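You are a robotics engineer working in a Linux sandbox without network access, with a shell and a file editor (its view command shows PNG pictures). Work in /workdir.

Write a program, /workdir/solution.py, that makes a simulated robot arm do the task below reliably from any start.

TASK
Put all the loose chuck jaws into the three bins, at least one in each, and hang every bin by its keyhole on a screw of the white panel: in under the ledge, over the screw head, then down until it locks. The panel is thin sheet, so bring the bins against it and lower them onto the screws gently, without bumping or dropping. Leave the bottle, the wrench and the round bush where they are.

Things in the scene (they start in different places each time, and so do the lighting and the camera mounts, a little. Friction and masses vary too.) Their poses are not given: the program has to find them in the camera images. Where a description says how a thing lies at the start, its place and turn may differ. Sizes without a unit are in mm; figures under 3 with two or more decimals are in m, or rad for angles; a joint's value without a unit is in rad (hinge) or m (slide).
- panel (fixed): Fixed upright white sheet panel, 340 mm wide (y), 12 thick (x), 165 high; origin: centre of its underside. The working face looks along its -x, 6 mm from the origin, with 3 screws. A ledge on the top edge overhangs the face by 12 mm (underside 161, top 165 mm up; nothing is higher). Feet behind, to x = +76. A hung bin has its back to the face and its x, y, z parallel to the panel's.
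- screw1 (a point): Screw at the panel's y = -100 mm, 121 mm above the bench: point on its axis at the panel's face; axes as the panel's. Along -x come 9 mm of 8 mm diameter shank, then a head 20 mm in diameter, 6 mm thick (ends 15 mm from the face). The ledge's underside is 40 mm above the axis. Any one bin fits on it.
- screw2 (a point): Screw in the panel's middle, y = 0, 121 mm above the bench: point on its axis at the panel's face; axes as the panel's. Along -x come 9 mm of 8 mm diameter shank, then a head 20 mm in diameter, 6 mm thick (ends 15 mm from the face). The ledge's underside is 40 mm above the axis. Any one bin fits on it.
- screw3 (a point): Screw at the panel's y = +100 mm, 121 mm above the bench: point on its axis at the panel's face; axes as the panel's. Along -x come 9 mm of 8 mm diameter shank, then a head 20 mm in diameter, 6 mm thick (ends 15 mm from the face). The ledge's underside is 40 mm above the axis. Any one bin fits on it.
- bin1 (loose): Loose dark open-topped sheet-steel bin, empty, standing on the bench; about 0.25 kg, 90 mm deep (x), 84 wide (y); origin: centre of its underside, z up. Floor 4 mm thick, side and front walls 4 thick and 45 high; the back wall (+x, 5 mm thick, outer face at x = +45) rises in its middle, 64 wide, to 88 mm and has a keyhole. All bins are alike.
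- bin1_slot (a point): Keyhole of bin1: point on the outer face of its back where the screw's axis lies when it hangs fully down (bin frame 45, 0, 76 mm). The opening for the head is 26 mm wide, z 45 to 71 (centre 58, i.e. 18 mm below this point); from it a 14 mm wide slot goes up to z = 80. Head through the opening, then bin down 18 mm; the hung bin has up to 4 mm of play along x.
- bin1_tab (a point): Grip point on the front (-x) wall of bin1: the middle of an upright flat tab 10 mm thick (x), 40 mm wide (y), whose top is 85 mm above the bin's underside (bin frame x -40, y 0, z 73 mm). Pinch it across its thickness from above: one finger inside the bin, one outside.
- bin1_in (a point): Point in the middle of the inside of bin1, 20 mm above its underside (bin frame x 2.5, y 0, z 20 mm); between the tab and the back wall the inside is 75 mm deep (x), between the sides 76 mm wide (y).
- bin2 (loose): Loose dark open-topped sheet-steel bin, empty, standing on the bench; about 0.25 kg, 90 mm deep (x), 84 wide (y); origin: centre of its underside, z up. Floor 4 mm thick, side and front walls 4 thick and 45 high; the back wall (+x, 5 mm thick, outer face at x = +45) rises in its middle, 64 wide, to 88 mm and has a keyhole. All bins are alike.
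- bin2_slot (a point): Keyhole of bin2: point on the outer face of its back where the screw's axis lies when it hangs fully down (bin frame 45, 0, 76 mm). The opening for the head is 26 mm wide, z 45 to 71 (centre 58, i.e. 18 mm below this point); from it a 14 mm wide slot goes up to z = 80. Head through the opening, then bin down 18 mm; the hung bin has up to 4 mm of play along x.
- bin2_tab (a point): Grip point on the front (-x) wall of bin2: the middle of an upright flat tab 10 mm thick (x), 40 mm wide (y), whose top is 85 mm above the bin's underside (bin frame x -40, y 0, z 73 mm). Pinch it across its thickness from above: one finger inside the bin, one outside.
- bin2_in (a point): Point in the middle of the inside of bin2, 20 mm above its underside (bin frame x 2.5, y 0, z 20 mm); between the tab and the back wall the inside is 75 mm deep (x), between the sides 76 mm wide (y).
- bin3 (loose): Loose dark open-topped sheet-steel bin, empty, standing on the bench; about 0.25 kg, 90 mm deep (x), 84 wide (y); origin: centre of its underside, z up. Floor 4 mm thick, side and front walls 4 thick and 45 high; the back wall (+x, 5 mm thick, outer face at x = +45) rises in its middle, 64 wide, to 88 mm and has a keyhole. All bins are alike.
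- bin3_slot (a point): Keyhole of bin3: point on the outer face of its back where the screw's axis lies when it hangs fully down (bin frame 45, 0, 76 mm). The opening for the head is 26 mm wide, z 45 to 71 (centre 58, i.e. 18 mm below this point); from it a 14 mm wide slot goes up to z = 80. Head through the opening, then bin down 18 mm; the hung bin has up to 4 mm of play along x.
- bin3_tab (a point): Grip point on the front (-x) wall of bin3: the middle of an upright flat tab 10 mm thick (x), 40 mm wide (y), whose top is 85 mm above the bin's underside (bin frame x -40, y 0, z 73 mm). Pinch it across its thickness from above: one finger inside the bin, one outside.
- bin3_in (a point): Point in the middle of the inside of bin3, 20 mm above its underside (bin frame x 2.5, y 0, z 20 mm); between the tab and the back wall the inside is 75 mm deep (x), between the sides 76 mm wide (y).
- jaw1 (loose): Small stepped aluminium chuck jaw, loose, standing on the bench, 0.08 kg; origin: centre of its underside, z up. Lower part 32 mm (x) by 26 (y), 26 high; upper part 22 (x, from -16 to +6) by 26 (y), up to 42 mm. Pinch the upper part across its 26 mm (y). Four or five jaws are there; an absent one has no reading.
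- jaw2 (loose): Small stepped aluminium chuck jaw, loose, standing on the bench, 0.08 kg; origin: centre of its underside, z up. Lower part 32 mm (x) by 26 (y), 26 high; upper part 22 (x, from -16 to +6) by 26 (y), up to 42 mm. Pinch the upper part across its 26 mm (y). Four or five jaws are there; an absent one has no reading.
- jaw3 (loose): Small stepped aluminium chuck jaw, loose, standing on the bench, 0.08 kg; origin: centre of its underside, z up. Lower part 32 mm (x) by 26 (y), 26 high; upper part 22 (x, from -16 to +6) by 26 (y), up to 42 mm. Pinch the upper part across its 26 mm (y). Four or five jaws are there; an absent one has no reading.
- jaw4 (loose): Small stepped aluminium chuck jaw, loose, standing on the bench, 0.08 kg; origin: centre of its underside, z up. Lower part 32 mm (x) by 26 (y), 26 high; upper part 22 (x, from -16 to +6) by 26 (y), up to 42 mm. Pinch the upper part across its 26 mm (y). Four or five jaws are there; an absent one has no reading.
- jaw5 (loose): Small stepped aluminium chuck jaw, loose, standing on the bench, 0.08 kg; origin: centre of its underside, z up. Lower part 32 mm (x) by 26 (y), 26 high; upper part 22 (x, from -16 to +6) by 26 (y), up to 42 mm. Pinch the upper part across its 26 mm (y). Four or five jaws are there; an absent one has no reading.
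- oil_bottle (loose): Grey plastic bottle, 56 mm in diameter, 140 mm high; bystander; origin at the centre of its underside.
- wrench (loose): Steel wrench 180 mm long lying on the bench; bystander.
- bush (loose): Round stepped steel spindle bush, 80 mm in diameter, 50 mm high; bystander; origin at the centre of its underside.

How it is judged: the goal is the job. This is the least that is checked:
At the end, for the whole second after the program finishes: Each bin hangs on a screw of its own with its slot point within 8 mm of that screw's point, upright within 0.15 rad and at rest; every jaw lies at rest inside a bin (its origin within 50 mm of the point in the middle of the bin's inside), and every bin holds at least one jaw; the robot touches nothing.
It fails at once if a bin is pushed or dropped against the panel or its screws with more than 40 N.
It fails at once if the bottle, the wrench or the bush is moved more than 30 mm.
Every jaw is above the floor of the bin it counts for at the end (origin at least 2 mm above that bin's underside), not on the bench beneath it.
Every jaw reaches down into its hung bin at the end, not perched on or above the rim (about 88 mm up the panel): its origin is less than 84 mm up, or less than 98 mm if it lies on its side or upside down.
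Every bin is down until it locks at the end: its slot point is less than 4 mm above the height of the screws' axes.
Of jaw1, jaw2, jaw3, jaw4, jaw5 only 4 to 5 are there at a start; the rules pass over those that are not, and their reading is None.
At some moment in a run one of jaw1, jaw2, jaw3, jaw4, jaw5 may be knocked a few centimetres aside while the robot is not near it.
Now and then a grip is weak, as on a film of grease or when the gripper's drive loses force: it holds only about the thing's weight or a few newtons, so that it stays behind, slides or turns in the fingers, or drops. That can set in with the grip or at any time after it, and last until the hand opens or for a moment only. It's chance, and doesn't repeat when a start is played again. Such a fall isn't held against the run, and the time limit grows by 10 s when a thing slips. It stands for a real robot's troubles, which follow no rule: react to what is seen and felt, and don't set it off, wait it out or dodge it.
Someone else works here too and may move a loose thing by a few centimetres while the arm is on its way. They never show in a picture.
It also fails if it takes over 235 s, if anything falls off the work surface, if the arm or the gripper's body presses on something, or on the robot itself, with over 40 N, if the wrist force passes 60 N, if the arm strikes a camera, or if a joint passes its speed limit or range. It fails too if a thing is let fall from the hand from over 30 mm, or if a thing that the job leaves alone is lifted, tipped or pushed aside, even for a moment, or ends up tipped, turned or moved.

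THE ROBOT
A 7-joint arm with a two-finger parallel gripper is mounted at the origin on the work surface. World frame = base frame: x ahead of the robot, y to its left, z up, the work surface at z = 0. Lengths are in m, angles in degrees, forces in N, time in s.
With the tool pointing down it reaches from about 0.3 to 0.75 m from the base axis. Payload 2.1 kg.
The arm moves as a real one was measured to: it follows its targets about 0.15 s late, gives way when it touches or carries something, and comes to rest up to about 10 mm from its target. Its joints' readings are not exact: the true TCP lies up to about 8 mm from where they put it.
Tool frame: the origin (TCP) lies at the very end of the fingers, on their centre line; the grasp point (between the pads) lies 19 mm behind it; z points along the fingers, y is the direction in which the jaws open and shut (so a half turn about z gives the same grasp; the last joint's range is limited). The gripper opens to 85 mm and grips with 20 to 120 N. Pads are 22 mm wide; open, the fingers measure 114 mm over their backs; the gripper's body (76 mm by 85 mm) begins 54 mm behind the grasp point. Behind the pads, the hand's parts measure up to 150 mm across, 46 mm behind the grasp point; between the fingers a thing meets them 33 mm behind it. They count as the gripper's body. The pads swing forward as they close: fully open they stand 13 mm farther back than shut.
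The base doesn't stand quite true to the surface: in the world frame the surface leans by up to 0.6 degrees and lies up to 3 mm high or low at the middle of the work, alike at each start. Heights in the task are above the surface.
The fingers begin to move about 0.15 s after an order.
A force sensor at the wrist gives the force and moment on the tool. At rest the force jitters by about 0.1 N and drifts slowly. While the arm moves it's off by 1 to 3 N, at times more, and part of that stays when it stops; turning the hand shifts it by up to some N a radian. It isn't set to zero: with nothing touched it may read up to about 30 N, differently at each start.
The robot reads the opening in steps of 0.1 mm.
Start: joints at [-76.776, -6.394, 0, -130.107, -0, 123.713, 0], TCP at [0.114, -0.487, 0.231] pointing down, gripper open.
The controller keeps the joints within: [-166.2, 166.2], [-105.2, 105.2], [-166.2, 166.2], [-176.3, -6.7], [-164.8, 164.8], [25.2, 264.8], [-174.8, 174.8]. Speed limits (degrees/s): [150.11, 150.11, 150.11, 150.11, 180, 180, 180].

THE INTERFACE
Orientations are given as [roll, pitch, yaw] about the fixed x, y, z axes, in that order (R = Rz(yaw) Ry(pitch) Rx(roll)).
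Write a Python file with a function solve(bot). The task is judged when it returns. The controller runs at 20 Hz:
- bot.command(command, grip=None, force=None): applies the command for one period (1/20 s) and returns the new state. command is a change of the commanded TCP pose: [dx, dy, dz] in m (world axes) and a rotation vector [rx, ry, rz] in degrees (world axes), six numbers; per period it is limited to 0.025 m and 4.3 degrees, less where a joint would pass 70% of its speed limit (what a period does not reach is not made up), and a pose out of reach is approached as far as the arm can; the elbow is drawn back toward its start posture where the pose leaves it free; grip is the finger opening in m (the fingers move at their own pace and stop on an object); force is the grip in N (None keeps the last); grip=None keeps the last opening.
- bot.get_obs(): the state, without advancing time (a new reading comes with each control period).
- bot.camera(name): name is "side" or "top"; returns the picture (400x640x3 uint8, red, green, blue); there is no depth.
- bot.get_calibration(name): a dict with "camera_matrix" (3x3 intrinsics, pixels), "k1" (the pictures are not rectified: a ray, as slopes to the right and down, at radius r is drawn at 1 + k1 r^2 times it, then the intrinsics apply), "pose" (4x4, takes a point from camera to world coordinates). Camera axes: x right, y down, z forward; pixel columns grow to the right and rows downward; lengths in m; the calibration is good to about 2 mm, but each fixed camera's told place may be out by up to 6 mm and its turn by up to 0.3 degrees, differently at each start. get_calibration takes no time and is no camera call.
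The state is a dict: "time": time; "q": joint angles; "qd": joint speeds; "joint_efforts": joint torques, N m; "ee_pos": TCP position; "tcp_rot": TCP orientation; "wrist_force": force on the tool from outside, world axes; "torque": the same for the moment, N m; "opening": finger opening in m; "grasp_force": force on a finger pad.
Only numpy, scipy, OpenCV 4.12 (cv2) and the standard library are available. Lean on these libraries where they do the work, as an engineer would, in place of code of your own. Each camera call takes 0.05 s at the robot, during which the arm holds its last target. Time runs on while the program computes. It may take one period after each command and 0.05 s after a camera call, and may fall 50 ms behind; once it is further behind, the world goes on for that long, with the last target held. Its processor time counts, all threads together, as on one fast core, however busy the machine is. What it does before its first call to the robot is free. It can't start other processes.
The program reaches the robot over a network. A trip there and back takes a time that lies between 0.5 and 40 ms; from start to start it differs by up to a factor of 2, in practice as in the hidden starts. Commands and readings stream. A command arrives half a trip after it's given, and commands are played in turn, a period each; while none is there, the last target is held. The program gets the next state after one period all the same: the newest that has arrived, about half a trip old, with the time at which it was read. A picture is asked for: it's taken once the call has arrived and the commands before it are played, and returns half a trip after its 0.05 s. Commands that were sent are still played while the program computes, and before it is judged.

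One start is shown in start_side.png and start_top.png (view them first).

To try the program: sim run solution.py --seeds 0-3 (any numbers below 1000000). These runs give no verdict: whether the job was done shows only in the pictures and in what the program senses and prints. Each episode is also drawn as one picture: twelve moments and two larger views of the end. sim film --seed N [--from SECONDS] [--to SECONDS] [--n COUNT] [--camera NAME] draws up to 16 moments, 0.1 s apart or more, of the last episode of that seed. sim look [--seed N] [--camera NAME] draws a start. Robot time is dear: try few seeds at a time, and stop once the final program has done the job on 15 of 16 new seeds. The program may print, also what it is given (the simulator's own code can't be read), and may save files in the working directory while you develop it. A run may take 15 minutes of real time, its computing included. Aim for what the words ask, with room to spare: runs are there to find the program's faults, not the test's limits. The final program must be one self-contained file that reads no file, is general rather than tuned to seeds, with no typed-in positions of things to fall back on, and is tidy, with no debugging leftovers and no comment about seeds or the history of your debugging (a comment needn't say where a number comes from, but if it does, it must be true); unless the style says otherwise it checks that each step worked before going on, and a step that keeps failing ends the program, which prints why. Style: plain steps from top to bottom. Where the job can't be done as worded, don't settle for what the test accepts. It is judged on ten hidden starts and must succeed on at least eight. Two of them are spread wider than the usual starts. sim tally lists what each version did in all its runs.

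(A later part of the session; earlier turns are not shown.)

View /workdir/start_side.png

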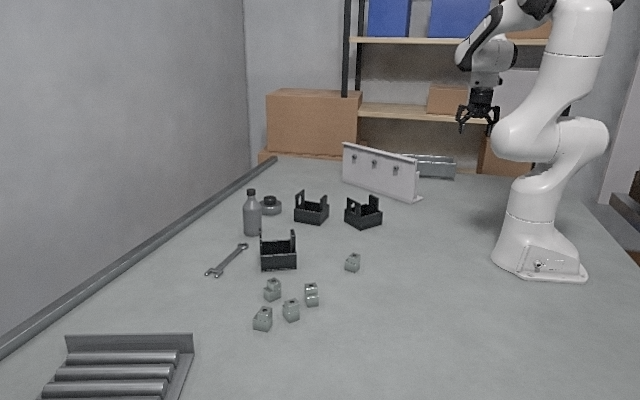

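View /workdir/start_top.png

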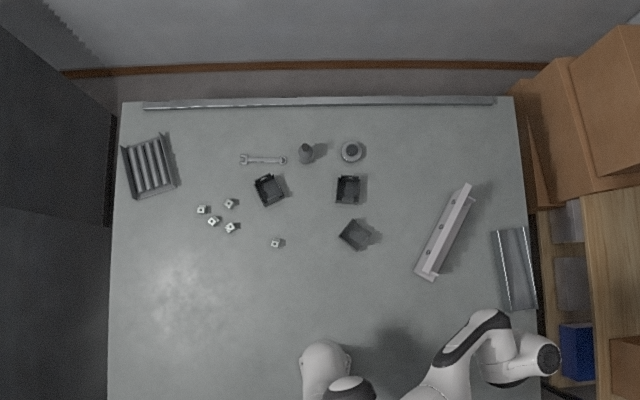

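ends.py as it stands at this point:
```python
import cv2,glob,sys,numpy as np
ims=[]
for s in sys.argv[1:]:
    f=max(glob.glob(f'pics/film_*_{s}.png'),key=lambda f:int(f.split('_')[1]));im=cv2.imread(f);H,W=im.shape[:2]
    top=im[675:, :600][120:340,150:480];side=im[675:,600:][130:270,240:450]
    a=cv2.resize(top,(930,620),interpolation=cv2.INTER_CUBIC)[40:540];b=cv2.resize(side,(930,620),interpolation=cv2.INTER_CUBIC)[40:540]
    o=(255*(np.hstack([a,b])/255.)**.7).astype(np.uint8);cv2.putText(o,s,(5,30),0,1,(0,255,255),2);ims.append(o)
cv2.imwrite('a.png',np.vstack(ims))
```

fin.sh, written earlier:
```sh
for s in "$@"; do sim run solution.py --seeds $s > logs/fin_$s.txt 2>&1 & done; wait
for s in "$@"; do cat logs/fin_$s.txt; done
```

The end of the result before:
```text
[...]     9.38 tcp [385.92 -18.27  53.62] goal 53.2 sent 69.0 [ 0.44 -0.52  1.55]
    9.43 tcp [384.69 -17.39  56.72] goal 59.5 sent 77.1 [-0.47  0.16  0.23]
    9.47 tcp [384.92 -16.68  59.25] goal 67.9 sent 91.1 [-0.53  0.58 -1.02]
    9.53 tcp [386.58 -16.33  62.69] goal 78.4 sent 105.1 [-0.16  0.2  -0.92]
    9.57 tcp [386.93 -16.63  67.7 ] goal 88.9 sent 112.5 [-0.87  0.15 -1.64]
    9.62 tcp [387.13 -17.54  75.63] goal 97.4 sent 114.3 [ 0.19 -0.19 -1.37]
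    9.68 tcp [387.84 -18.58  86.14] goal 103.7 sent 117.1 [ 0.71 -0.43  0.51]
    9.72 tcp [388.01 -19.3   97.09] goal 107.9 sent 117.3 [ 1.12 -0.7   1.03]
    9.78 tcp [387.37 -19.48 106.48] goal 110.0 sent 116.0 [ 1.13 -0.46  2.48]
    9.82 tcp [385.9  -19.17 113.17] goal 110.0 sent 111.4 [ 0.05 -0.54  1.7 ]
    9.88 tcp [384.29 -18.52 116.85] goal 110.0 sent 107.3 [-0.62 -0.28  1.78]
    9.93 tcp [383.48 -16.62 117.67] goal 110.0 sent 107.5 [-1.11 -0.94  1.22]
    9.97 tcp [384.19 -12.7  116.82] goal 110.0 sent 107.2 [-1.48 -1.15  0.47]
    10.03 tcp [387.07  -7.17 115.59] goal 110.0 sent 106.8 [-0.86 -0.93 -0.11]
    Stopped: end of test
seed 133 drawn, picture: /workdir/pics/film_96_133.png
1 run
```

```bash
cd /workdir; md5sum solution.py; sh fin.sh 133 140 141 142; OMP_NUM_THREADS=1 python ends.py 133 140 141 142
```

```text
c7aa0562942d79adf7b7f2bd45779fe7  solution.py
seed 133: ran (151.23 s, 7.68 s of it while the program computed)
  peaks (forces smoothed over 0.04 s; joint_speed as a share of its limit): {'wrist_N': 17.17, 'joint_speed': 0.61}; upsets: ['bin1 was moved 21 mm at 4.3 s']
  printed:
    Starting again: the grip gave way
    Done: three bins hang on the panel, with [1, 1, 2] jaws in them.
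seed 133 drawn, picture: /workdir/pics/film_97_133.png
1 run
seed 140: ran (155.37 s, 8.04 s of it while the program computed)
  peaks (forces smoothed over 0.04 s; joint_speed as a share of its limit): {'wrist_N': 9.62, 'joint_speed': 0.59}; upsets: ['bin1 was moved 17 mm at 4.8 s', 'jaw3 knocked at 21.5 s']
  printed:
    Done: three bins hang on the panel, with [2, 1, 2] jaws in them.
seed 140 drawn, picture: /workdir/pics/film_99_140.png
1 run
seed 141: ran (142.61 s, 6.98 s of it while the program computed)
  peaks (forces smoothed over 0.04 s; joint_speed as a share of its limit): {'wrist_N': 20.5, 'joint_speed': 0.61}; upsets: ['bin1 was moved 33 mm at 4.2 s', 'jaw5 knocked at 58.3 s']
  printed:
    Done: three bins hang on the panel, with [1, 1, 2] jaws in them.
seed 141 drawn, picture: /workdir/pics/film_100_141.png
1 run
seed 142: ran (154.23 s, 7.81 s of it while the program computed)
  peaks (forces smoothed over 0.04 s; joint_speed as a share of its limit): {'wrist_N': 8.73, 'joint_speed': 0.62}; upsets: ['jaw1 knocked at 61.6 s']
  printed:
    Starting again: the fingers came down on something
    Starting again: the fingers came down on something
    Done: three bins hang on the panel, with [1, 2, 1] jaws in them.
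seed 142 drawn, picture: /workdir/pics/film_98_142.png
1 run
```

View /workdir/a.png

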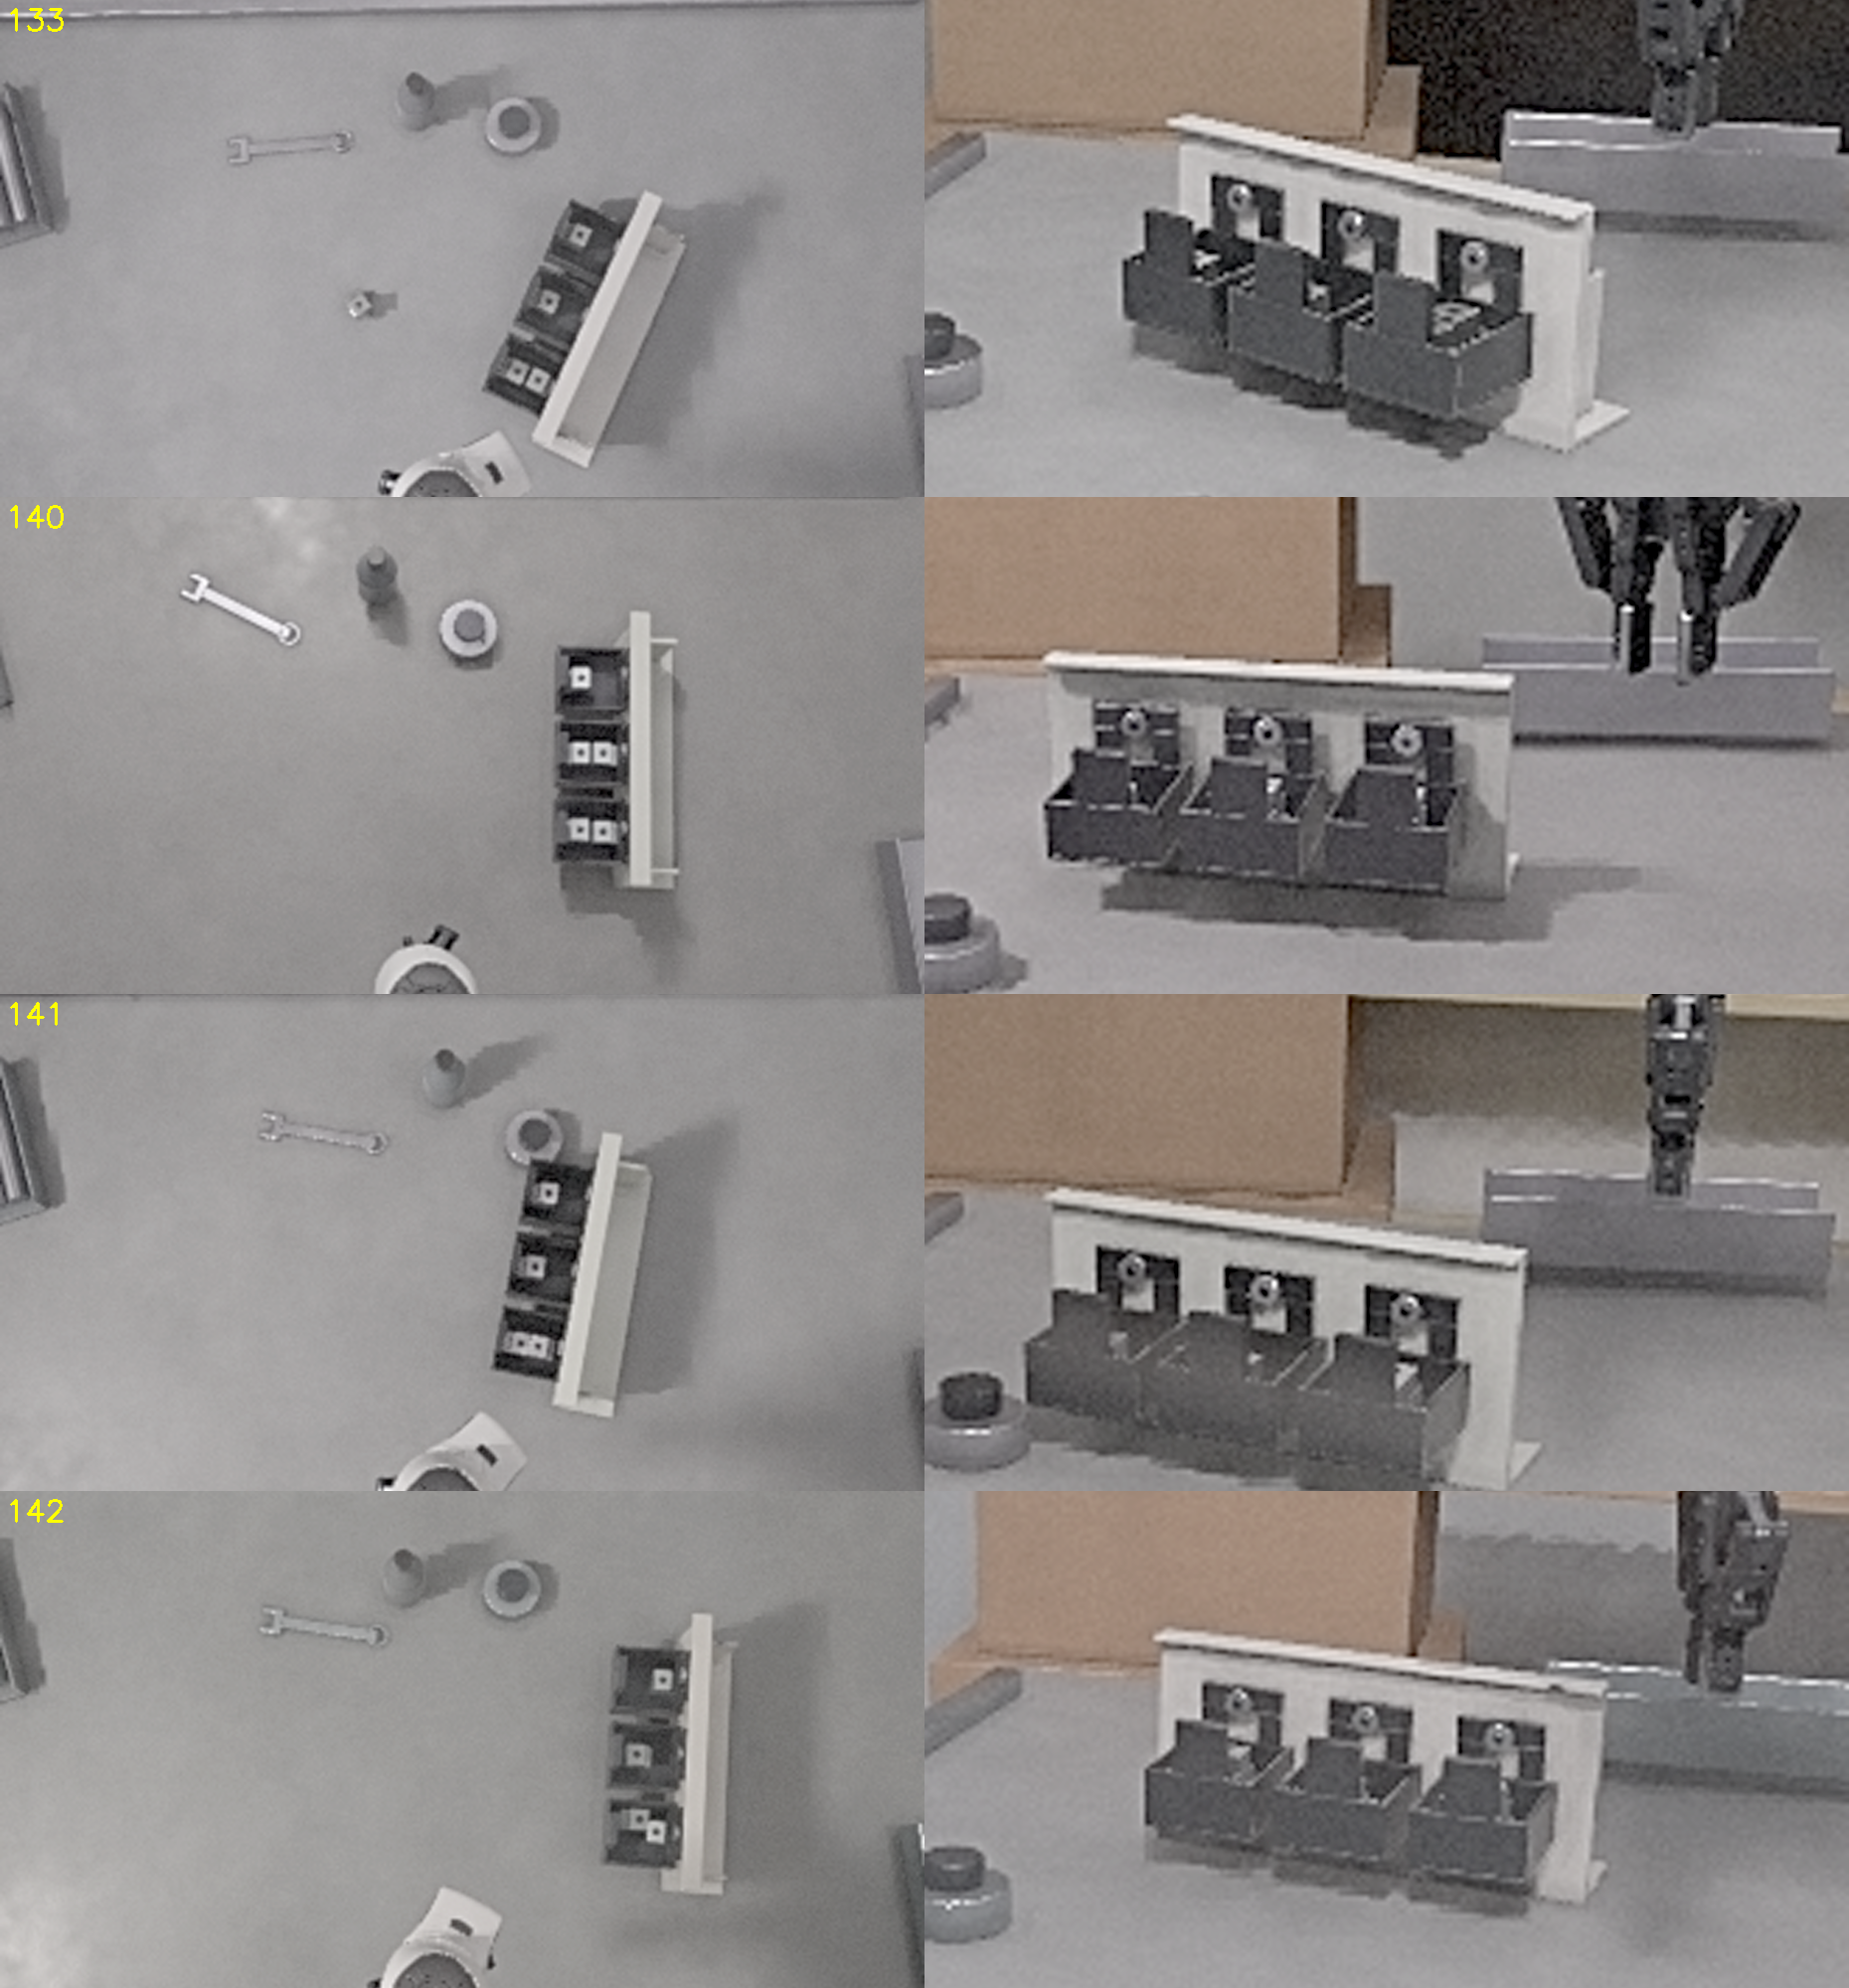

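```bash
cd /workdir; cat src/3_find.py src/6_scene.py
```

```bash
cd /workdir; cat devtail.py t13.py t19.py; ls data logs | head -150
```

```text

# ---------------------------------------------------------------- finding things

def search_rectangle(image, step, size, bands, yaws):
    """Slide and turn a rectangle over a top-down map; return the best score and yaw at each cell.

    bands lists (from, to, weight): the mean of the map between these distances outside the
    rectangle's outline counts with this weight.
    """
    half = int((np.hypot(*size) / 2 + 0.015) / step)
    x, y = np.mgrid[-half:half + 1, -half:half + 1] * step
    scores = []
    for yaw in yaws:
        c, s = np.cos(yaw), np.sin(yaw)
        outside = np.maximum(np.abs(c * x + s * y) - size[0] / 2, np.abs(c * y - s * x) - size[1] / 2)
        masks = [np.clip(np.minimum(outside - a, b - outside) / step + 0.5, 0, 1) for a, b, _ in bands]
        kernel = sum(band[2] * mask / mask.sum() for band, mask in zip(bands, masks))
        scores.append(cv2.filter2D(image, -1, kernel.astype(np.float32)))
    return np.max(scores, 0), yaws[np.argmax(scores, 0)]


def edge_strength(view, thing, others):
    rise, counts = view.edge_rises(thing, others, pixel_shifts(0.4, 0.4))
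    return (np.sqrt(np.abs(rise)) @ counts).max()


def find_panel(top, side):
    """The panel, from the bright strip of its ledge in the top view and its screws in the side view."""
    ends = np.array([[[x, y, 0.165] for x in (-0.014, -0.006, 0.002)] for y in (-0.167, 0.167, -0.177, 0.177)])

    def clarity(panel):
        level = np.log(sample(top.grey, top.camera.project(apply(panel.T, ends))).mean(1).clip(0.1))
        return np.tanh((level[:2] - level[2:]) / 0.4).sum() + side.panel_shift(panel, (), pixel_shifts(3))[1]

    step = 5 * MM
    grid = bench_grid(0.165, step)
    image = np.log(sample(top.grey, top.camera.project(grid)).clip(0.8, 1.6))
    score, yaws = search_rectangle(image, step, (0.024, 0.340), [(-0.012, 0, 1), (0, 0.012, -1)],
                                   np.arange(0, 180, 4) * DEG)
    candidates = []
    for cell in peaks(score, 4, 6):
        middle, yaw = grid[cell], yaws[cell]
        if np.dot([np.cos(yaw), np.sin(yaw), 0], side.camera.eye - middle) > 0:
            yaw += np.pi                    # the working face is the one that the side camera sees
        rough = Thing(PANEL, pose(*middle[:2], 0, yaw) @ pose(0.006))
        fit(rough, [top], reaches=(3, 1.5))
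        candidates += [Thing(PANEL, rough.T @ pose(0, slide)) for slide in np.arange(-40, 41, 2) * MM]
    panel = max(candidates, key=clarity)
    print('panel', np.array(sorted([clarity(c) for c in candidates if apart(c.T, panel.T) > 0.008])[-1:] + [clarity(panel)]), side.panel_shift(panel, (), pixel_shifts(4, .5))[0])  #dbg
    fit(panel, [top], reaches=(1.5, 1.5))
    return panel


def spot_bins(views, count, hung, arm_points):
    """Rough poses of the bins on the bench, from their dark rims and walls; the yaw is known to a quarter turn."""
    (top, side), step = views, 4 * MM
    grid = bench_grid(0.040, step)
    image = np.log(sample(top.grey, top.camera.project(grid)).clip(0.3, 1.3))
    score, yaws = search_rectangle(image, step, (0.088, 0.088), [(-0.012, 0, -1), (0.002, 0.014, 1)],
                                   np.arange(0, 90, 5) * DEG)
    walls = sample(blur(side.grey, 4), side.camera.project(bench_grid(0.025, step)))
    score *= (1.3 - walls).clip(0.3, 0.9) * (np.linalg.norm(grid, axis=2) < REACH)
    for thing in hung:
        score[np.linalg.norm(grid[..., :2] - thing.T[:2, 3], axis=2) < 0.07] = 0
    likely = score > 0.12
    score[likely] *= ~top.near_sight(grid[likely], arm_points, 0.07)
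    candidates = []
    for cell in peaks(score, count + 2, 0.08 / step):
        if score[cell] > 0.12:
            T = pose(*grid[cell][:2], 0, yaws[cell])
            share = max(fit(Thing(BIN, T @ pose(yaw=turn)), [top], reaches=(2.5, 1.5)) for turn in (0, np.pi / 2))
            candidates.append((score[cell] * share, Thing(BIN, T)))
    print(np.array([c[0] for c in candidates]), end=" ")  #dbg
    return [thing for _, thing in sorted(candidates, key=lambda c: -c[0])[:count]]


def darkness(view, thing, others):
    """How much darker than its surroundings the picture is where the thing, and no other, would be."""
    middle = np.round(view.camera.project(apply(thing.T, thing.shape.centre)))
    corners = np.array(list(itertools.product((0, 1), repeat=3)), bool)
    masks = np.zeros((2, 400, 400), np.uint8)
    for other in [thing] + [o for o in others if o is not thing and o.shape.dark]:
        boxes = np.where(corners, other.shape.high[:, None], other.shape.low[:, None])
        for box in (view.camera.project(apply(other.T, boxes)) - middle + 49.5) * 4 + 1.5:
            cv2.fillConvexPoly(masks[int(other is not thing)], cv2.convexHull(np.round(box).astype(np.int32)), 255)
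    own = cv2.resize(masks[0] & ~masks[1], (100, 100), interpolation=cv2.INTER_AREA) / 255
    patch = cv2.getRectSubPix(view.grey, (100, 100), tuple(middle))
    dark, light = np.percentile(patch[own > 0.5], 50) if own.max() > 0.5 else 0, np.percentile(patch, 65)
    return (own * np.clip(((dark + light) / 2 - patch) / max(light - dark, 0.1) * 4, -1, 1)).sum()


def outline_clarity(view, T, others):
    """How clearly the picture shows the outline of a bin at pose T, give or take a little."""
    _, pixels, normals, _ = view.edges(Thing(BIN, T), others)
    shifts = np.array(list(itertools.product(np.arange(-1.5, 1.6, 0.5), (-0.4, 0, 0.4))))
    return view.rise(pixels + shifts[:, None], normals).clip(-0.1, 0.1).sum(1).max() / max(len(pixels), 1)


def strikes(thing, ruled_out):
    """How often the fingers have found that a thing doesn't stand about like this."""
    return sum(apart(thing.T, T) < 0.010 and abs(wrap(yaw_of(thing.T) - yaw_of(T))) < 20 * DEG for T in ruled_out)


def turn_bins(views, bins, others, ruled_out=()):
    """Settle which side of each bin is its back, and fit it; some poses may have been ruled out by touch."""
    for thing in bins + bins:
        options, rest = [], [o for o in bins + others if o is not thing]
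        for quarter in range(4):
            option = Thing(BIN, thing.T @ pose(yaw=quarter * np.pi / 2))
            fit(option, views, rest, reaches=(2.5, 1.5))
            options.append((-strikes(option, ruled_out), sum(darkness(v, option, rest) for v in views), option.T))
        thing.T = max(options, key=lambda o: o[:2])[2]
        thing.margin = np.diff(sorted(o[1] for o in options))[-1]  #dbg


def aim_side_camera(rig, side, bins):
    """Turn the side camera so that the bins found from above fall on their outlines in its picture."""
    shifts = pixel_shifts(9, 0.5)
    total = np.zeros(len(shifts))
    for thing in bins:
        scores = []
        for quarter in range(4):
            _, pixels, normals, _ = side.edges(Thing(BIN, thing.T @ pose(yaw=quarter * np.pi / 2)))
            scores.append(side.rise(pixels + shifts[:, None], normals).clip(-0.15, 0.15).sum(1))
        total += np.max(scores, 0)
    right, down = shifts[np.argmax(total)] / side.camera.K[0, 0]
    rig.set(rig.errors + np.r_[np.zeros(9), down, -right, np.zeros(12)] / rig.SPREAD)


def has_handle(top, point):
    """Whether a long bright bar leads away from near a point, as from the ring of the wrench."""
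    outward = np.tile(ring(1, 48), (3, 1))[:, None]
    across = np.cross(outward, [0, 0, 1])
    bars = point + outward * np.arange(0.025, 0.101, 0.005)[:, None]
    bars += across * np.repeat([-0.006, 0, 0.006], 48)[:, None, None]
    middle, left, right = (sample(top.grey, top.camera.project(bars + side * across)) for side in (0, 0.016, -0.016))
    return np.percentile(middle - 1.05 * np.maximum(left, right), 15, axis=1).max() > 0


def spot_holes(top, height):
    """Points at this height where the top view has a dark spot in a small bright face, and how strongly it says so.

    The brightest face comes first.
    """
    grid = bench_grid(height, 2 * MM)
    depth = sample(blur(top.grey, 1.75) - blur(top.grey, 0.75), top.camera.project(grid))
    holes = grid[(depth > 0.02) & (depth == cv2.dilate(depth, np.ones((7, 7))))]
    middle = sample(top.grey, top.camera.project(holes))
    face = sample(top.grey, top.camera.project(holes[:, None] + ring(8.5 * MM)))
    around = sample(top.grey, top.camera.project(holes[:, None] + ring(30 * MM)))
    contrast = (np.sort(face, 1)[:, 1] - middle) / face.mean(1)
    lighter = face.mean(1) / np.median(around, 1).clip(0.05)
    found = [i for i in np.argsort(-lighter)
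             if contrast[i] > 0.15 and lighter[i] > 1.02 and not has_handle(top, holes[i])]
    return holes[found], (contrast + (lighter - 1.1).clip(0, 0.2))[found]


def hole_contrast(side, hole, reach):
    """The contrast, against the face all round it, of the dark spot near this point in the side view."""
    expected = side.camera.project(hole)
    pixel, _ = side.dark_spot(expected, reach)
    face = sample(side.grey, side.camera.project(hole + ring(9 * MM)) - expected + pixel)
    return (np.sort(face)[2] - sample(side.grey, pixel[None])[0]) / face.mean()


def jaw_at(hole, yaw):
    return Thing(JAW, pose(*hole[:2], 0, yaw) @ pose(-JAW_HOLE[0]))


def fit_hole(jaw, views, others):
    """Move a standing jaw to where the views, taken together, show its hole."""
    matches = [view.match_hole(jaw, others, 1.5) for view in views]

    def residuals(move):
        return np.concatenate([softened(m.misses(pose(*move * MM) @ jaw.T)) for m in matches] + [move / 5])
    jaw.T = pose(*least_squares(residuals, np.zeros(2), method="lm").x * MM) @ jaw.T


def square_yaw(top, middle):
    """The yaw, to a quarter turn, of the edges round a jaw's hole in the top view, and how well they agree (0 to 1)."""
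    x, y = np.mgrid[-24:25, -24:25] * MM
    along_x, along_y = np.gradient(blur(sample(top.grey, top.camera.project(middle + np.dstack([x, y, 0 * x]))), 1))
    radius, slope = np.hypot(x, y), along_x + 1j * along_y
    weight = np.abs(slope) ** 2 * np.exp(-0.5 * ((radius - 0.013) / 0.004) ** 2) * (radius > 0.007)
    mean = np.average(np.exp(4j * np.angle(slope)), weights=weight)
    return np.angle(mean) / 4, abs(mean)


def jaw_yaw(views, hole, others, ruled_out):
    """The yaw at which the edges of a standing jaw with its hole at this point best suit the views."""
    def strength(yaw):
        return sum(edge_strength(view, jaw_at(hole, yaw), others) for view in views)

    yaw = max(np.arange(0, 360, 10) * DEG, key=lambda y: strength(y) * 0.85 ** strikes(jaw_at(hole, y), ruled_out))
    yaw = max(yaw + np.arange(-6, 7, 3) * DEG, key=strength)
    square, agreement = square_yaw(views[0], hole)
    return yaw + np.clip((agreement - 0.3) / 0.45, 0, 0.8) * wrap(4 * (square - yaw)) / 4


def bright_blobs(top, grid):
    """How much brighter than the bench around it a jaw-sized patch is at each point."""
    bench = median_around(cv2.dilate(top.grey, np.ones((5, 5))), 41)
    return sample(blur((top.grey / bench - 1).clip(0, 0.3), 2.5), top.camera.project(grid))


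def fit_fallen_jaw(views, point, others):
    """The fallen jaw near a point whose edges best suit the views, and how clear they are."""
    def best_near(shape, T, moves):
        total, count = 0, 0
        for view in views:
            shifts = view.camera.project(T[:3, 3] + moves) - view.camera.project(T[:3, 3])
            rise, counts = view.edge_rises(Thing(shape, T), others, shifts)
            total, count = total + np.sqrt(np.abs(rise).clip(0, 0.15)) @ counts, count + counts.sum()
        return total.max() / max(count, 60), shape, pose(*moves[np.argmax(total)]) @ T

    wide, close = (np.pad(pixel_shifts(reach, step), ((0, 0), (0, 1))) * MM for reach, step in ((8, 2), (2, 1)))
    rough = [best_near(shape, pose(*point[:2], 0, yaw), wide)
             for shape in FALLEN_JAWS for yaw in np.arange(0, 360, 15) * DEG]
    clarity, shape, T = max((best_near(shape, T @ pose(yaw=turn * DEG), close)
                             for _, shape, T in sorted(rough, key=lambda r: -r[0])[:8] for turn in (-8, -4, 0, 4, 8)),
                            key=lambda r: r[0])
    return clarity, Thing(shape, T)


def roundness(top, radius, height, step):
    """At each point of the bench: how much of a circle round it, at this height, the top view shows (0 to 1)."""
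    along_x, along_y = np.gradient(blur(sample(top.grey, top.camera.project(bench_grid(height, step))), 0.7))
    slope = along_x + 1j * along_y
    edges = slope ** 2 / (np.abs(slope) ** 2 + 0.02 ** 2)
    x, y = np.mgrid[-20:21, -20:21] * step
    band = np.exp(-0.5 * ((np.hypot(x, y) - radius) / 0.002) ** 2)
    circle = band / band.sum() * np.exp(2j * np.arctan2(y, x))
    return sum(cv2.filter2D(np.float32(part(edges)), -1, np.float32(part(circle)))
               for part in (np.real, np.imag)).clip(0)


def find_bottle(top, side, things):
    """The bottle, from its round cap and shoulder in the top view and its dark cap and flanks in the side view."""
    step, up = 2.5 * MM, np.array([0, 0, 1.0])
    grid, image = bench_grid(0, step), np.log(side.grey.clip(0.2))
    cap = sample(blur(image, 5) - blur(image, 2), side.camera.project(grid + 0.132 * up)).clip(0.02, 0.3)
    score = np.sqrt(cap) * roundness(top, 0.012, 0.140, step) * (0.15 + roundness(top, 0.028, 0.095, step))
    candidates = []
    for cell in peaks(score, 25, 8):
        if any(thing.distance(grid[cell][None] + 0.02 * up)[0] < 0.022 for thing in things):
            continue
        across = np.cross(grid[cell] - side.camera.eye, up)
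        across /= np.linalg.norm(across)
        axis = grid[cell] + np.arange(0.010, 0.085, 0.005)[:, None] * up
        flanks = 1
        for flank in (-0.028, 0.028):
            pixels = side.camera.project(axis + flank * across) + np.arange(-1.5, 1.6, 0.5)[:, None, None] * [1, 0]
            flanks *= 0.01 + min(np.median(np.abs(side.rise(pixels, [1, 0])), 1).max(), 0.06)
        candidates.append((score[cell] * flanks, cell))
    side.margin = sorted(candidates)[-2][0] / max(candidates)[0]  #dbg
    return Thing(BOTTLE, pose(*grid[max(candidates)[1]]))


def find_bush(top):
    """The bush, from the two circles of its outline in the top view; None if it isn't in the work area."""
    step = 2.5 * MM
    score = roundness(top, 0.040, 0.030, step) * roundness(top, 0.021, 0.050, step)
    return Thing(BUSH, pose(*bench_grid(0, step)[peaks(score, 1, 0)[0]])) if score.max() > 0.2 else None


INSIDE = np.mgrid[-33:38, -35:36, 46:47].reshape(3, -1).T * MM      # a bin's inside, one point per square mm


def inside_view(top, thing):
    """The brightness at the points INSIDE a bin, as a share of the bench's around it."""
    bench = np.median(sample(top.grey, top.camera.project(apply(thing.T, ring(0.075, 24)))))
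    return sample(top.grey, top.camera.project(apply(thing.T, INSIDE))) / bench


def patches(chosen):
    """Those of the chosen points INSIDE a bin that form patches, not specks or thin glints."""
    kept = cv2.morphologyEx(chosen.reshape(71, 71).astype(np.uint8), cv2.MORPH_OPEN, np.ones((7, 7)), borderValue=0)
    return INSIDE[kept.ravel() > 0]


# ---------------------------------------------------------------- what is where

class Bin(Thing):
    def __init__(self, T):
        super().__init__(BIN, T)
        self.jaws = 0               # jaws known to be in it
        self.counted = 0            # jaws in it at the last look
        self.inside = None          # its inside as last seen from above
        self.floor = 0              # how bright its floor was while it was empty
        self.screw = None           # the screw it was offered to, until a look tells whether it hangs there
        self.seated = False         # whether that screw was felt to carry it

    def looks_empty(self):
        return len(patches(self.inside > 0.7)) < 100

    def free_length(self, end):
        """Free length of the floor, from the back (end 1) or from the tab (end -1)."""
        taken = patches((self.inside > max(0.85, 1.2 * self.floor)) & (self.jaws > 0))
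        return 0.0375 - np.max(end * (taken[:, 0] - 0.0025), initial=-0.0375)


class StandingJaw(Thing):
    def __init__(self, camera, pixel):
        super().__init__(JAW, jaw_at(camera.at_height(pixel, JAW_HOLE[2])[0], 0).T)
        self.pixel = pixel          # of its hole in the top view
        self.doubtful = False       # whether the pictures show it only faintly

    @property
    def hole(self):
        return apply(self.T, JAW_HOLE)


class Scene:
    """The things on the bench and on the panel, as last seen."""

    def __init__(self, bot, arm):
        self.bot, self.arm, self.rig = bot, arm, arm.rig
        self.views = self.first_views = top, side = self.picture("top", 3), self.picture("side", 3)
        self.bins, self.hung = [Bin(thing.T) for thing in spot_bins(self.views, 3, [], arm.outline())], []
        if len(self.bins) < 3:
            raise Failed("I can't see three bins")
        aim_side_camera(self.rig, side, self.bins)
        self.panel = find_panel(top, side)
        turn_bins(self.views, self.bins, [self.panel])
        self.bottle = find_bottle(top, side, self.bins + [self.panel])
        self.bush = find_bush(top)
        self.empty_places = []      # where there seemed to be a jaw, but the fingers could get none
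        self.ruled_out = []         # poses in which a thing seemed to stand, but the fingers felt otherwise
        self.settled = False        # whether the bins' fronts and backs have been told apart since
        self.jaw_count = FEWEST_JAWS
        self.jaws = self.standing_jaws(4.5)
        self.jaw_count = np.clip(len(self.jaws), FEWEST_JAWS, MOST_JAWS)
        self.first_jaws = [jaw.T for jaw in self.jaws]
        self.turned = []            # standing jaws whose yaw has been found
        self.aim = np.zeros(2)      # how far aside and up from its screw's axis the last keyhole went on
        self.carry = None           # the last jaw's pick and release, until it has been seen in its bin
        self.doubted = None         # pose of the last thing that seemed to have been moved
        self.calibrate(3)
        turn_bins(self.views, self.bins, self.left_alone())

    def picture(self, name, count=2):
        return View(getattr(self.rig, name), [self.bot.camera(name) for _ in range(count)])

    def left_alone(self):
        return [thing for thing in (self.panel, self.bottle, self.bush) if thing]

    def things(self, *but):
        """Everything that isn't in the hand."""
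        but += (self.arm.held.thing,) if self.arm.held else ()
        return [t for t in self.bins + self.hung + self.jaws + self.left_alone() if t not in but]

    def calibrate(self, reach):
        """Fit the rig to the first pictures and to all that it has noted since."""
        landmarks = [self.panel] + self.bins + self.jaws
        self.rig.add_things(self.first_views, landmarks, reach)
        for thing, T in zip(landmarks, self.rig.adjust(reach)):
            thing.T = T

    def stowed(self):
        return sum(thing.jaws for thing in self.bins + self.hung)

    def missing_jaws(self):
        in_hand = self.arm.held is not None and self.arm.held.thing.shape is not BIN
        return self.jaw_count - self.stowed() - len(self.jaws) - in_hand

    def look(self):
        """Find everything again, with the arm out of the way; if the bins can't be found, return why."""
        self.views = self.picture("top"), self.picture("side")
        self.learn_from_carry()
        self.check_screws()
        trouble = self.find_bins()
        if trouble:
            return trouble
        self.bottle = find_bottle(*self.views, self.bins + self.hung + [self.panel])
        self.bush = find_bush(self.views[0])
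        self.find_standing_jaws()
        self.count_jaws_in_bins()
        self.jaws = [jaw for i, jaw in enumerate(self.jaws) if self.stowed() + i < MOST_JAWS or not jaw.doubtful]
        self.find_fallen_jaws()
        self.jaw_count = min(self.jaw_count - min(self.missing_jaws(), 0), MOST_JAWS)
        return None

    def learn_from_carry(self):
        """Where the last jaw stands in its bin shows where the hand really was."""
        if self.carry:
            (picked, q, hole), self.carry = self.carry, None
            pixel, contrast = self.views[0].dark_spot(self.rig.top.project(hole), 2.5)
            if contrast > 0.1 and np.abs(self.rig.carry_misses(picked, (q, pixel))).max() < 4 * MM:
                print("   carry", contrast, np.array(self.rig.carry_misses(picked, (q, pixel))) * 1e3, end=" ")  #dbg
                self.rig.carries.append((picked, (q, pixel)))
                self.panel.T = self.rig.adjust()[0]
                print(np.ravel([self.rig.carry_misses(*c) for c in self.rig.carries]) * 1e3, self.rig.errors[-1].round(2))  #dbg

    def check_screws(self):
        """See whether the bin that was offered to a screw now hangs on it, rather than sits higher or on the bench."""
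        for thing in [b for b in self.bins if b.screw is not None]:
            options = [Thing(BIN, raised(thing.screw @ HUNG, z)) for z in (0, 0.012, -0.045)]
            down, higher, on_bench = (fit(option, self.views, self.things(thing), spread=(MM, 3 * MM, 0, 2 * DEG, 0, 0))
                                      for option in options)
            print("   hung", np.array([down, higher, on_bench]), thing.seated)  #dbg
            if higher > max(down / 0.75, on_bench, 0.6):
                raise Failed("a bin is caught on its screw without being fully down")
            in_sight = down > 0.35 or np.median(inside_view(self.views[0], options[0])) < 0.8
            if in_sight and (on_bench < max(down / 0.8, 0.45) if thing.seated else down > max(on_bench, 0.5)):
                thing.T = options[0].T
                self.bins.remove(thing)
                self.hung.append(thing)
            thing.screw, thing.seated = None, False

    def find_bins(self):
        """Fit the bins where they were, or else search for them; if that fails, return why."""
        def shares():
            return [fit(thing, self.views, self.things(*self.jaws), reaches=(2.5, 1.5)) for thing in self.bins]

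        before = [thing.T for thing in self.bins]
        if self.settled and all(share > 0.62 and apart(thing.T, T) < 6 * MM
                                for share, thing, T in zip(shares(), self.bins, before)):
            return None
        self.settled = True
        found = spot_bins(self.views, len(self.bins), self.hung, self.arm.outline())
        if len(found) < len(self.bins):
            return "a bin is neither on the bench nor on its screw"
        turn_bins(self.views, found, self.hung + self.left_alone(), self.ruled_out)
        order = min(itertools.permutations(found), key=lambda p: sum(apart(t.T, T) ** 0.5 for t, T in zip(p, before)))
        for thing, new in zip(self.bins, order):
            thing.T = new.T
        print("   refound", [b.T[:2, 3] for b in self.bins], np.array(shares()), np.round([b.margin for b in order]))  #dbg
        return "a bin isn't standing upright" if min(shares()) < 0.35 else None

    def in_the_open(self, points, arm_radius):
        """Which of the points are within reach and seen from above well clear of the arm and the larger things."""
        clear = ~self.views[0].near_sight(points, self.arm.outline(), arm_radius)
        clear &= np.linalg.norm(points[:, :2], axis=1) < REACH
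        if self.bush:
            clear &= np.linalg.norm(points[:, :2] - self.bush.T[:2, 3], axis=1) > 0.048
        for T in self.empty_places:
            clear &= np.linalg.norm(points[:, :2] - T[:2, 3], axis=1) > 0.012
        for thing in self.bins + self.hung + [self.panel]:
            clear &= ~self.views[0].hidden(points, [thing])
            clear &= thing.distance(points) > (8 if thing in self.bins else 22) * MM
            clear &= np.linalg.norm(points[:, :2] - thing.T[:2, 3], axis=1) > 0.045
        return clear

    def standing_jaws(self, reach):
        """The jaws that stand on the bench, by their holes; the side view may show these up to reach pixels off."""
        top, side = self.views
        others = self.bins + self.hung + self.left_alone() + self.arm.as_things(self.arm.tcp)
        (spots, contrasts), jaws = spot_holes(top, JAW_HOLE[2]), []
        for spot, from_above in itertools.compress(zip(spots, contrasts), self.in_the_open(spots, 0.06)):
            jaw = StandingJaw(top.camera, top.dark_spot(top.camera.project(spot), 1)[0])
            if any(apart(jaw.T, other.T) < (0.020 if from_above > 0.4 else 0.040) for other in jaws):
                continue                # a shadow beside a jaw
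            evidence = from_above + max(hole_contrast(side, jaw.hole, 1.5), hole_contrast(side, jaw.hole, reach))
            jaw.doubtful = evidence < 0.9
            if self.stowed() < self.jaw_count and side.hidden(jaw.hole + ring(10 * MM), others).any():
                evidence = max(evidence, from_above + 0.33)
            if evidence > 0.45: self.ev = getattr(self, "ev", []) + [(jaw.hole, from_above, evidence - from_above)]  #dbg
            if evidence > 0.72:
                jaws.append(jaw)
        return sorted(jaws, key=lambda jaw: jaw.doubtful)

    def find_standing_jaws(self):
        self.jaws = self.standing_jaws(2)
        for jaw in self.jaws:
            fit_hole(jaw, self.views, self.things())
            same = [old for old in self.turned if np.linalg.norm(old.pixel - jaw.pixel) < 0.4]
            yaw = yaw_of(same[0].T) if same else jaw_yaw(self.views, jaw.hole, self.things(jaw), self.ruled_out)
            jaw.T = jaw_at(jaw.hole, yaw).T
        self.turned = list(self.jaws)

    def count_jaws_in_bins(self):
        """Look into the bins: a jaw may have dropped into one, or may not be where it was put."""
        for thing in self.bins + self.hung:
            before, thing.inside = thing.inside, inside_view(self.views[0], thing)
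            if thing.looks_empty():
                thing.jaws = 0
            elif before is not None and thing in self.bins:
                level = max(0.7, 1.2 * thing.floor)
                gained = len(patches(thing.inside > level)) - len(patches(before > level))
                if self.missing_jaws() > 0 and gained > 300:
                    thing.jaws = max(thing.jaws, thing.counted + 1)
                elif self.missing_jaws() < 0 and gained < 150:
                    thing.jaws = min(thing.jaws, thing.counted)
            thing.counted = thing.jaws
            if not thing.jaws:
                thing.floor = np.percentile(thing.inside, 85)

    def find_fallen_jaws(self):
        """If jaws are missing, look for them lying on the bench: at new bright spots, and where jaws stood at first."""
        missing = self.missing_jaws()
        if missing <= 0:
            return
        grid = bench_grid(0.03, 3 * MM)
        now, at_first = (bright_blobs(views[0], grid) for views in (self.views, self.first_views))
        likely = now > 2 * at_first
        for T in self.first_jaws:
            likely |= np.linalg.norm(grid[..., :2] - T[:2, 3], axis=2) < 0.04
        likely &= now > 0.04
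        points = np.array([grid[cell] for cell in peaks(now, 40, 10) if likely[cell]]).reshape(-1, 3)
        points = [point for point in points[self.in_the_open(points, 0.12)]
                  if all(thing.distance(point[None])[0] > 8 * MM for thing in self.jaws + [self.bottle])]
        fits = [fit_fallen_jaw(self.views, point, self.things()) for point in points[:missing + 1]]
        print("   fallen", [(round(c, 3), FALLEN_JAWS.index(j.shape), j.T[:2, 3], round(yaw_of(j.T) / DEG)) for c, j in fits])  #dbg
        self.jaws += [jaw for clarity, jaw in sorted(fits, key=lambda f: -f[0])[:missing] if clarity > 0.17]

    def felt_otherwise(self, thing):
        """The fingers found a thing turned otherwise than it looked: don't make the same mistake at the next look."""
        self.ruled_out.append(thing.T)
        self.turned = []
        self.settled &= thing not in self.bins

    def still_there(self, thing):
        """Check in the side view, with the hand hovering over it, that a thing hasn't been moved."""
        side, others = self.picture("side", 1), self.things(thing) + self.arm.as_things(self.arm.tcp)
        if thing.shape is JAW:
            if side.hidden(thing.hole + ring(10 * MM), others).any():
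                return True
            match = side.match_hole(thing, others, 3)
            print("   hole", match.misses(thing.T)[:2], end=" ")  #dbg
            return match.sought > 0 and np.abs(match.misses(thing.T)).max() < 1.5
        if thing.shape is BIN:
            match = side.match(thing, others, 1.5)
            print("   bin", match.hits(thing.T), match.sought, end=" ")  #dbg
            return match.hits(thing.T) >= 0.7 * match.sought
        return edge_strength(side, thing, others) > 0.7 * edge_strength(self.views[1], thing, others)

    def free_spots(self, radius, near, nearest_x=0.42):
        """Points of the bench within reach that have nothing within radius, nearest to a given point first."""
        step = 5 * MM
        grid, top = bench_grid(0, step), self.views[0]
        busy = sample(np.abs(blur(top.grey, 0.8) - blur(top.grey, 2)), top.camera.project(grid)) > 0.02
        space = cv2.distanceTransform(np.pad(~busy, 1).astype(np.uint8), cv2.DIST_L2, 5)[1:-1, 1:-1] * step
        reach = np.linalg.norm(grid, axis=2)
        free = (space > radius) & (reach > 0.35) & (reach < 0.68) & (grid[..., 0] > nearest_x)
        spots = grid[::3, ::3][free[::3, ::3]]
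        for thing in self.things():
            spots = spots[thing.distance(spots) > radius]
        return spots[np.argsort(np.linalg.norm(spots[:, :2] - near[:2], axis=1))]
```

```text

import pickle as _pk, os as _os, traceback as _tb
_solve=solve
def solve(bot):
    L=dict(log=[],pics=[],cal={n:bot.get_calibration(n) for n in('top','side')})
    _step=Arm.step
    def step(self,goal,grip=None,force=None):
        try:_step(self,goal,grip,force)
        finally:L['log'].append((self.state,goal,self.sent,self.trim.copy(),self.rig.errors,grip))
    Arm.step=step
    _pic=Scene.picture
    def picture(self,name,count=2):
        v=_pic(self,name,count);L['scene']=self
        th=[(('BIN' if t.shape is BIN else 'JAW' if t.shape is JAW else 'PANEL' if t.shape is PANEL else 'BOTTLE' if t.shape is BOTTLE else 'BUSH' if t.shape is BUSH else '?'),t.T) for t in self.things()] if hasattr(self,'jaws') else []
        L['pics'].append((bot.get_obs(),name,v.grey,self.rig.errors,th));return v
    Scene.picture=picture
    try:_solve(bot)
    except Exception:print(_tb.format_exc())
    sc=L.pop('scene');L['touches']=sc.rig.touches;L['releases']=getattr(sc.rig,'releases',[]);L['shots']=[q for q,_ in sc.rig.finger_shots]
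    L['pics']=[(a,b,c.astype(np.float16),d,e) for a,b,c,d,e in L['pics']]
    _pk.dump(L,open('logs/run_%s.pk'%_SEED,'wb'))
from vl import *
# seed t x y half zoom
s=sys.argv[1];L,rig=load(s);P=L['pics'];ims=[]
for a in sys.argv[2:]:
    t,x,y,h=map(float,a.split(','));h=int(h)
    i=min((i for i,p in enumerate(P) if p[1]=='top'),key=lambda i:abs(P[i][0]['time']-t))
    th=things(P[min(i+2,len(P)-1)])
    for p in (P[i],P[i+1]):
        v=view(rig,p);c=np.round(v.camera.project([x,y,.03])).astype(int)
        for o in ([],th):ims.append(draw(v,o,(c[0]-h,c[0]+h,c[1]-h,c[1]+h),450/2/h,str(t)))
grid(ims,4)
from vl import *
import time
ims=[]
for s in sys.argv[1:]:
    d=pickle.load(open(f'data/seed{s}.pk','rb'));rig=Rig(Camera(d['ctop']),Camera(d['cside']))
    arm=Arm.__new__(Arm);arm.state=d['obs'];arm.rig=rig;arm.held=None;arm.spread=85
    Scene.picture=lambda self,name,count=2:View(getattr(rig,name),d[name])
    print(s,end=' ');sc=Scene(None,arm);y=[yaw_of(b.T) for b in sc.bins];n=len(sc.jaws);print("EV",[np.r_[h[:2],a,b] for h,a,b in sc.ev]);sc.ev=[]
    import io,contextlib
    sc.calibrate(1.5);tr=sc.look()
    print(n,len(sc.jaws),tr,[round(wrap(yaw_of(b.T)-a)/DEG) for a,b in zip(y,sc.bins)],'panel',sc.panel.T[:2,3],round(yaw_of(sc.panel.T)/DEG),[np.r_[h[:2],a,b] for h,a,b in sc.ev if a+b<.9])
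    top,side=sc.views
    ims.append(np.vstack([draw(top,sc.things(),(170,470,110,290),2.1,s),draw(side,sc.things(),(170,470,110,290),2.1)]))
for k in range(0,len(ims),6):grid(ims[k:k+6],3,f'm{k//6}.png')
data:
seed0.pk
seed1.pk
seed10.pk
seed11.pk
seed2.pk
seed3.pk
seed30.pk
seed31.pk
seed32.pk
seed33.pk
seed34.pk
seed35.pk
seed36.pk
seed37.pk
seed38.pk
seed39.pk
seed4.pk
seed40.pk
seed41.pk
seed42.pk
seed43.pk
seed44.pk
seed45.pk
seed46.pk
seed47.pk
seed48.pk
seed49.pk
seed5.pk
seed50.pk
seed51.pk
seed52.pk
seed53.pk
seed6.pk
seed7.pk
seed8.pk
seed9.pk

logs:
fin_100.txt
fin_101.txt
fin_102.txt
fin_103.txt
fin_104.txt
fin_105.txt
fin_106.txt
fin_107.txt
fin_110.txt
fin_111.txt
fin_112.txt
fin_113.txt
fin_114.txt
fin_115.txt
fin_116.txt
fin_117.txt
fin_120.txt
fin_121.txt
fin_122.txt
fin_123.txt
fin_130.txt
fin_131.txt
fin_132.txt
fin_133.txt
fin_140.txt
fin_141.txt
fin_142.txt
out_0.txt
out_105.txt
out_107.txt
out_116.txt
out_122.txt
out_133.txt
out_2.txt
out_20.txt
out_21.txt
out_22.txt
out_23.txt
out_3.txt
out_41.txt
out_5.txt
out_51.txt
out_6.txt
out_7.txt
out_8.txt
out_9.txt
run_0.pk
run_105.pk
run_107.pk
run_116.pk
run_122.pk
run_133.pk
run_2.pk
run_20.pk
run_21.pk
run_22.pk
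run_23.pk
run_3.pk
run_41.pk
run_5.pk
run_51.pk
run_6.pk
run_7.pk
run_8.pk
run_9.pk
tip.txt
```

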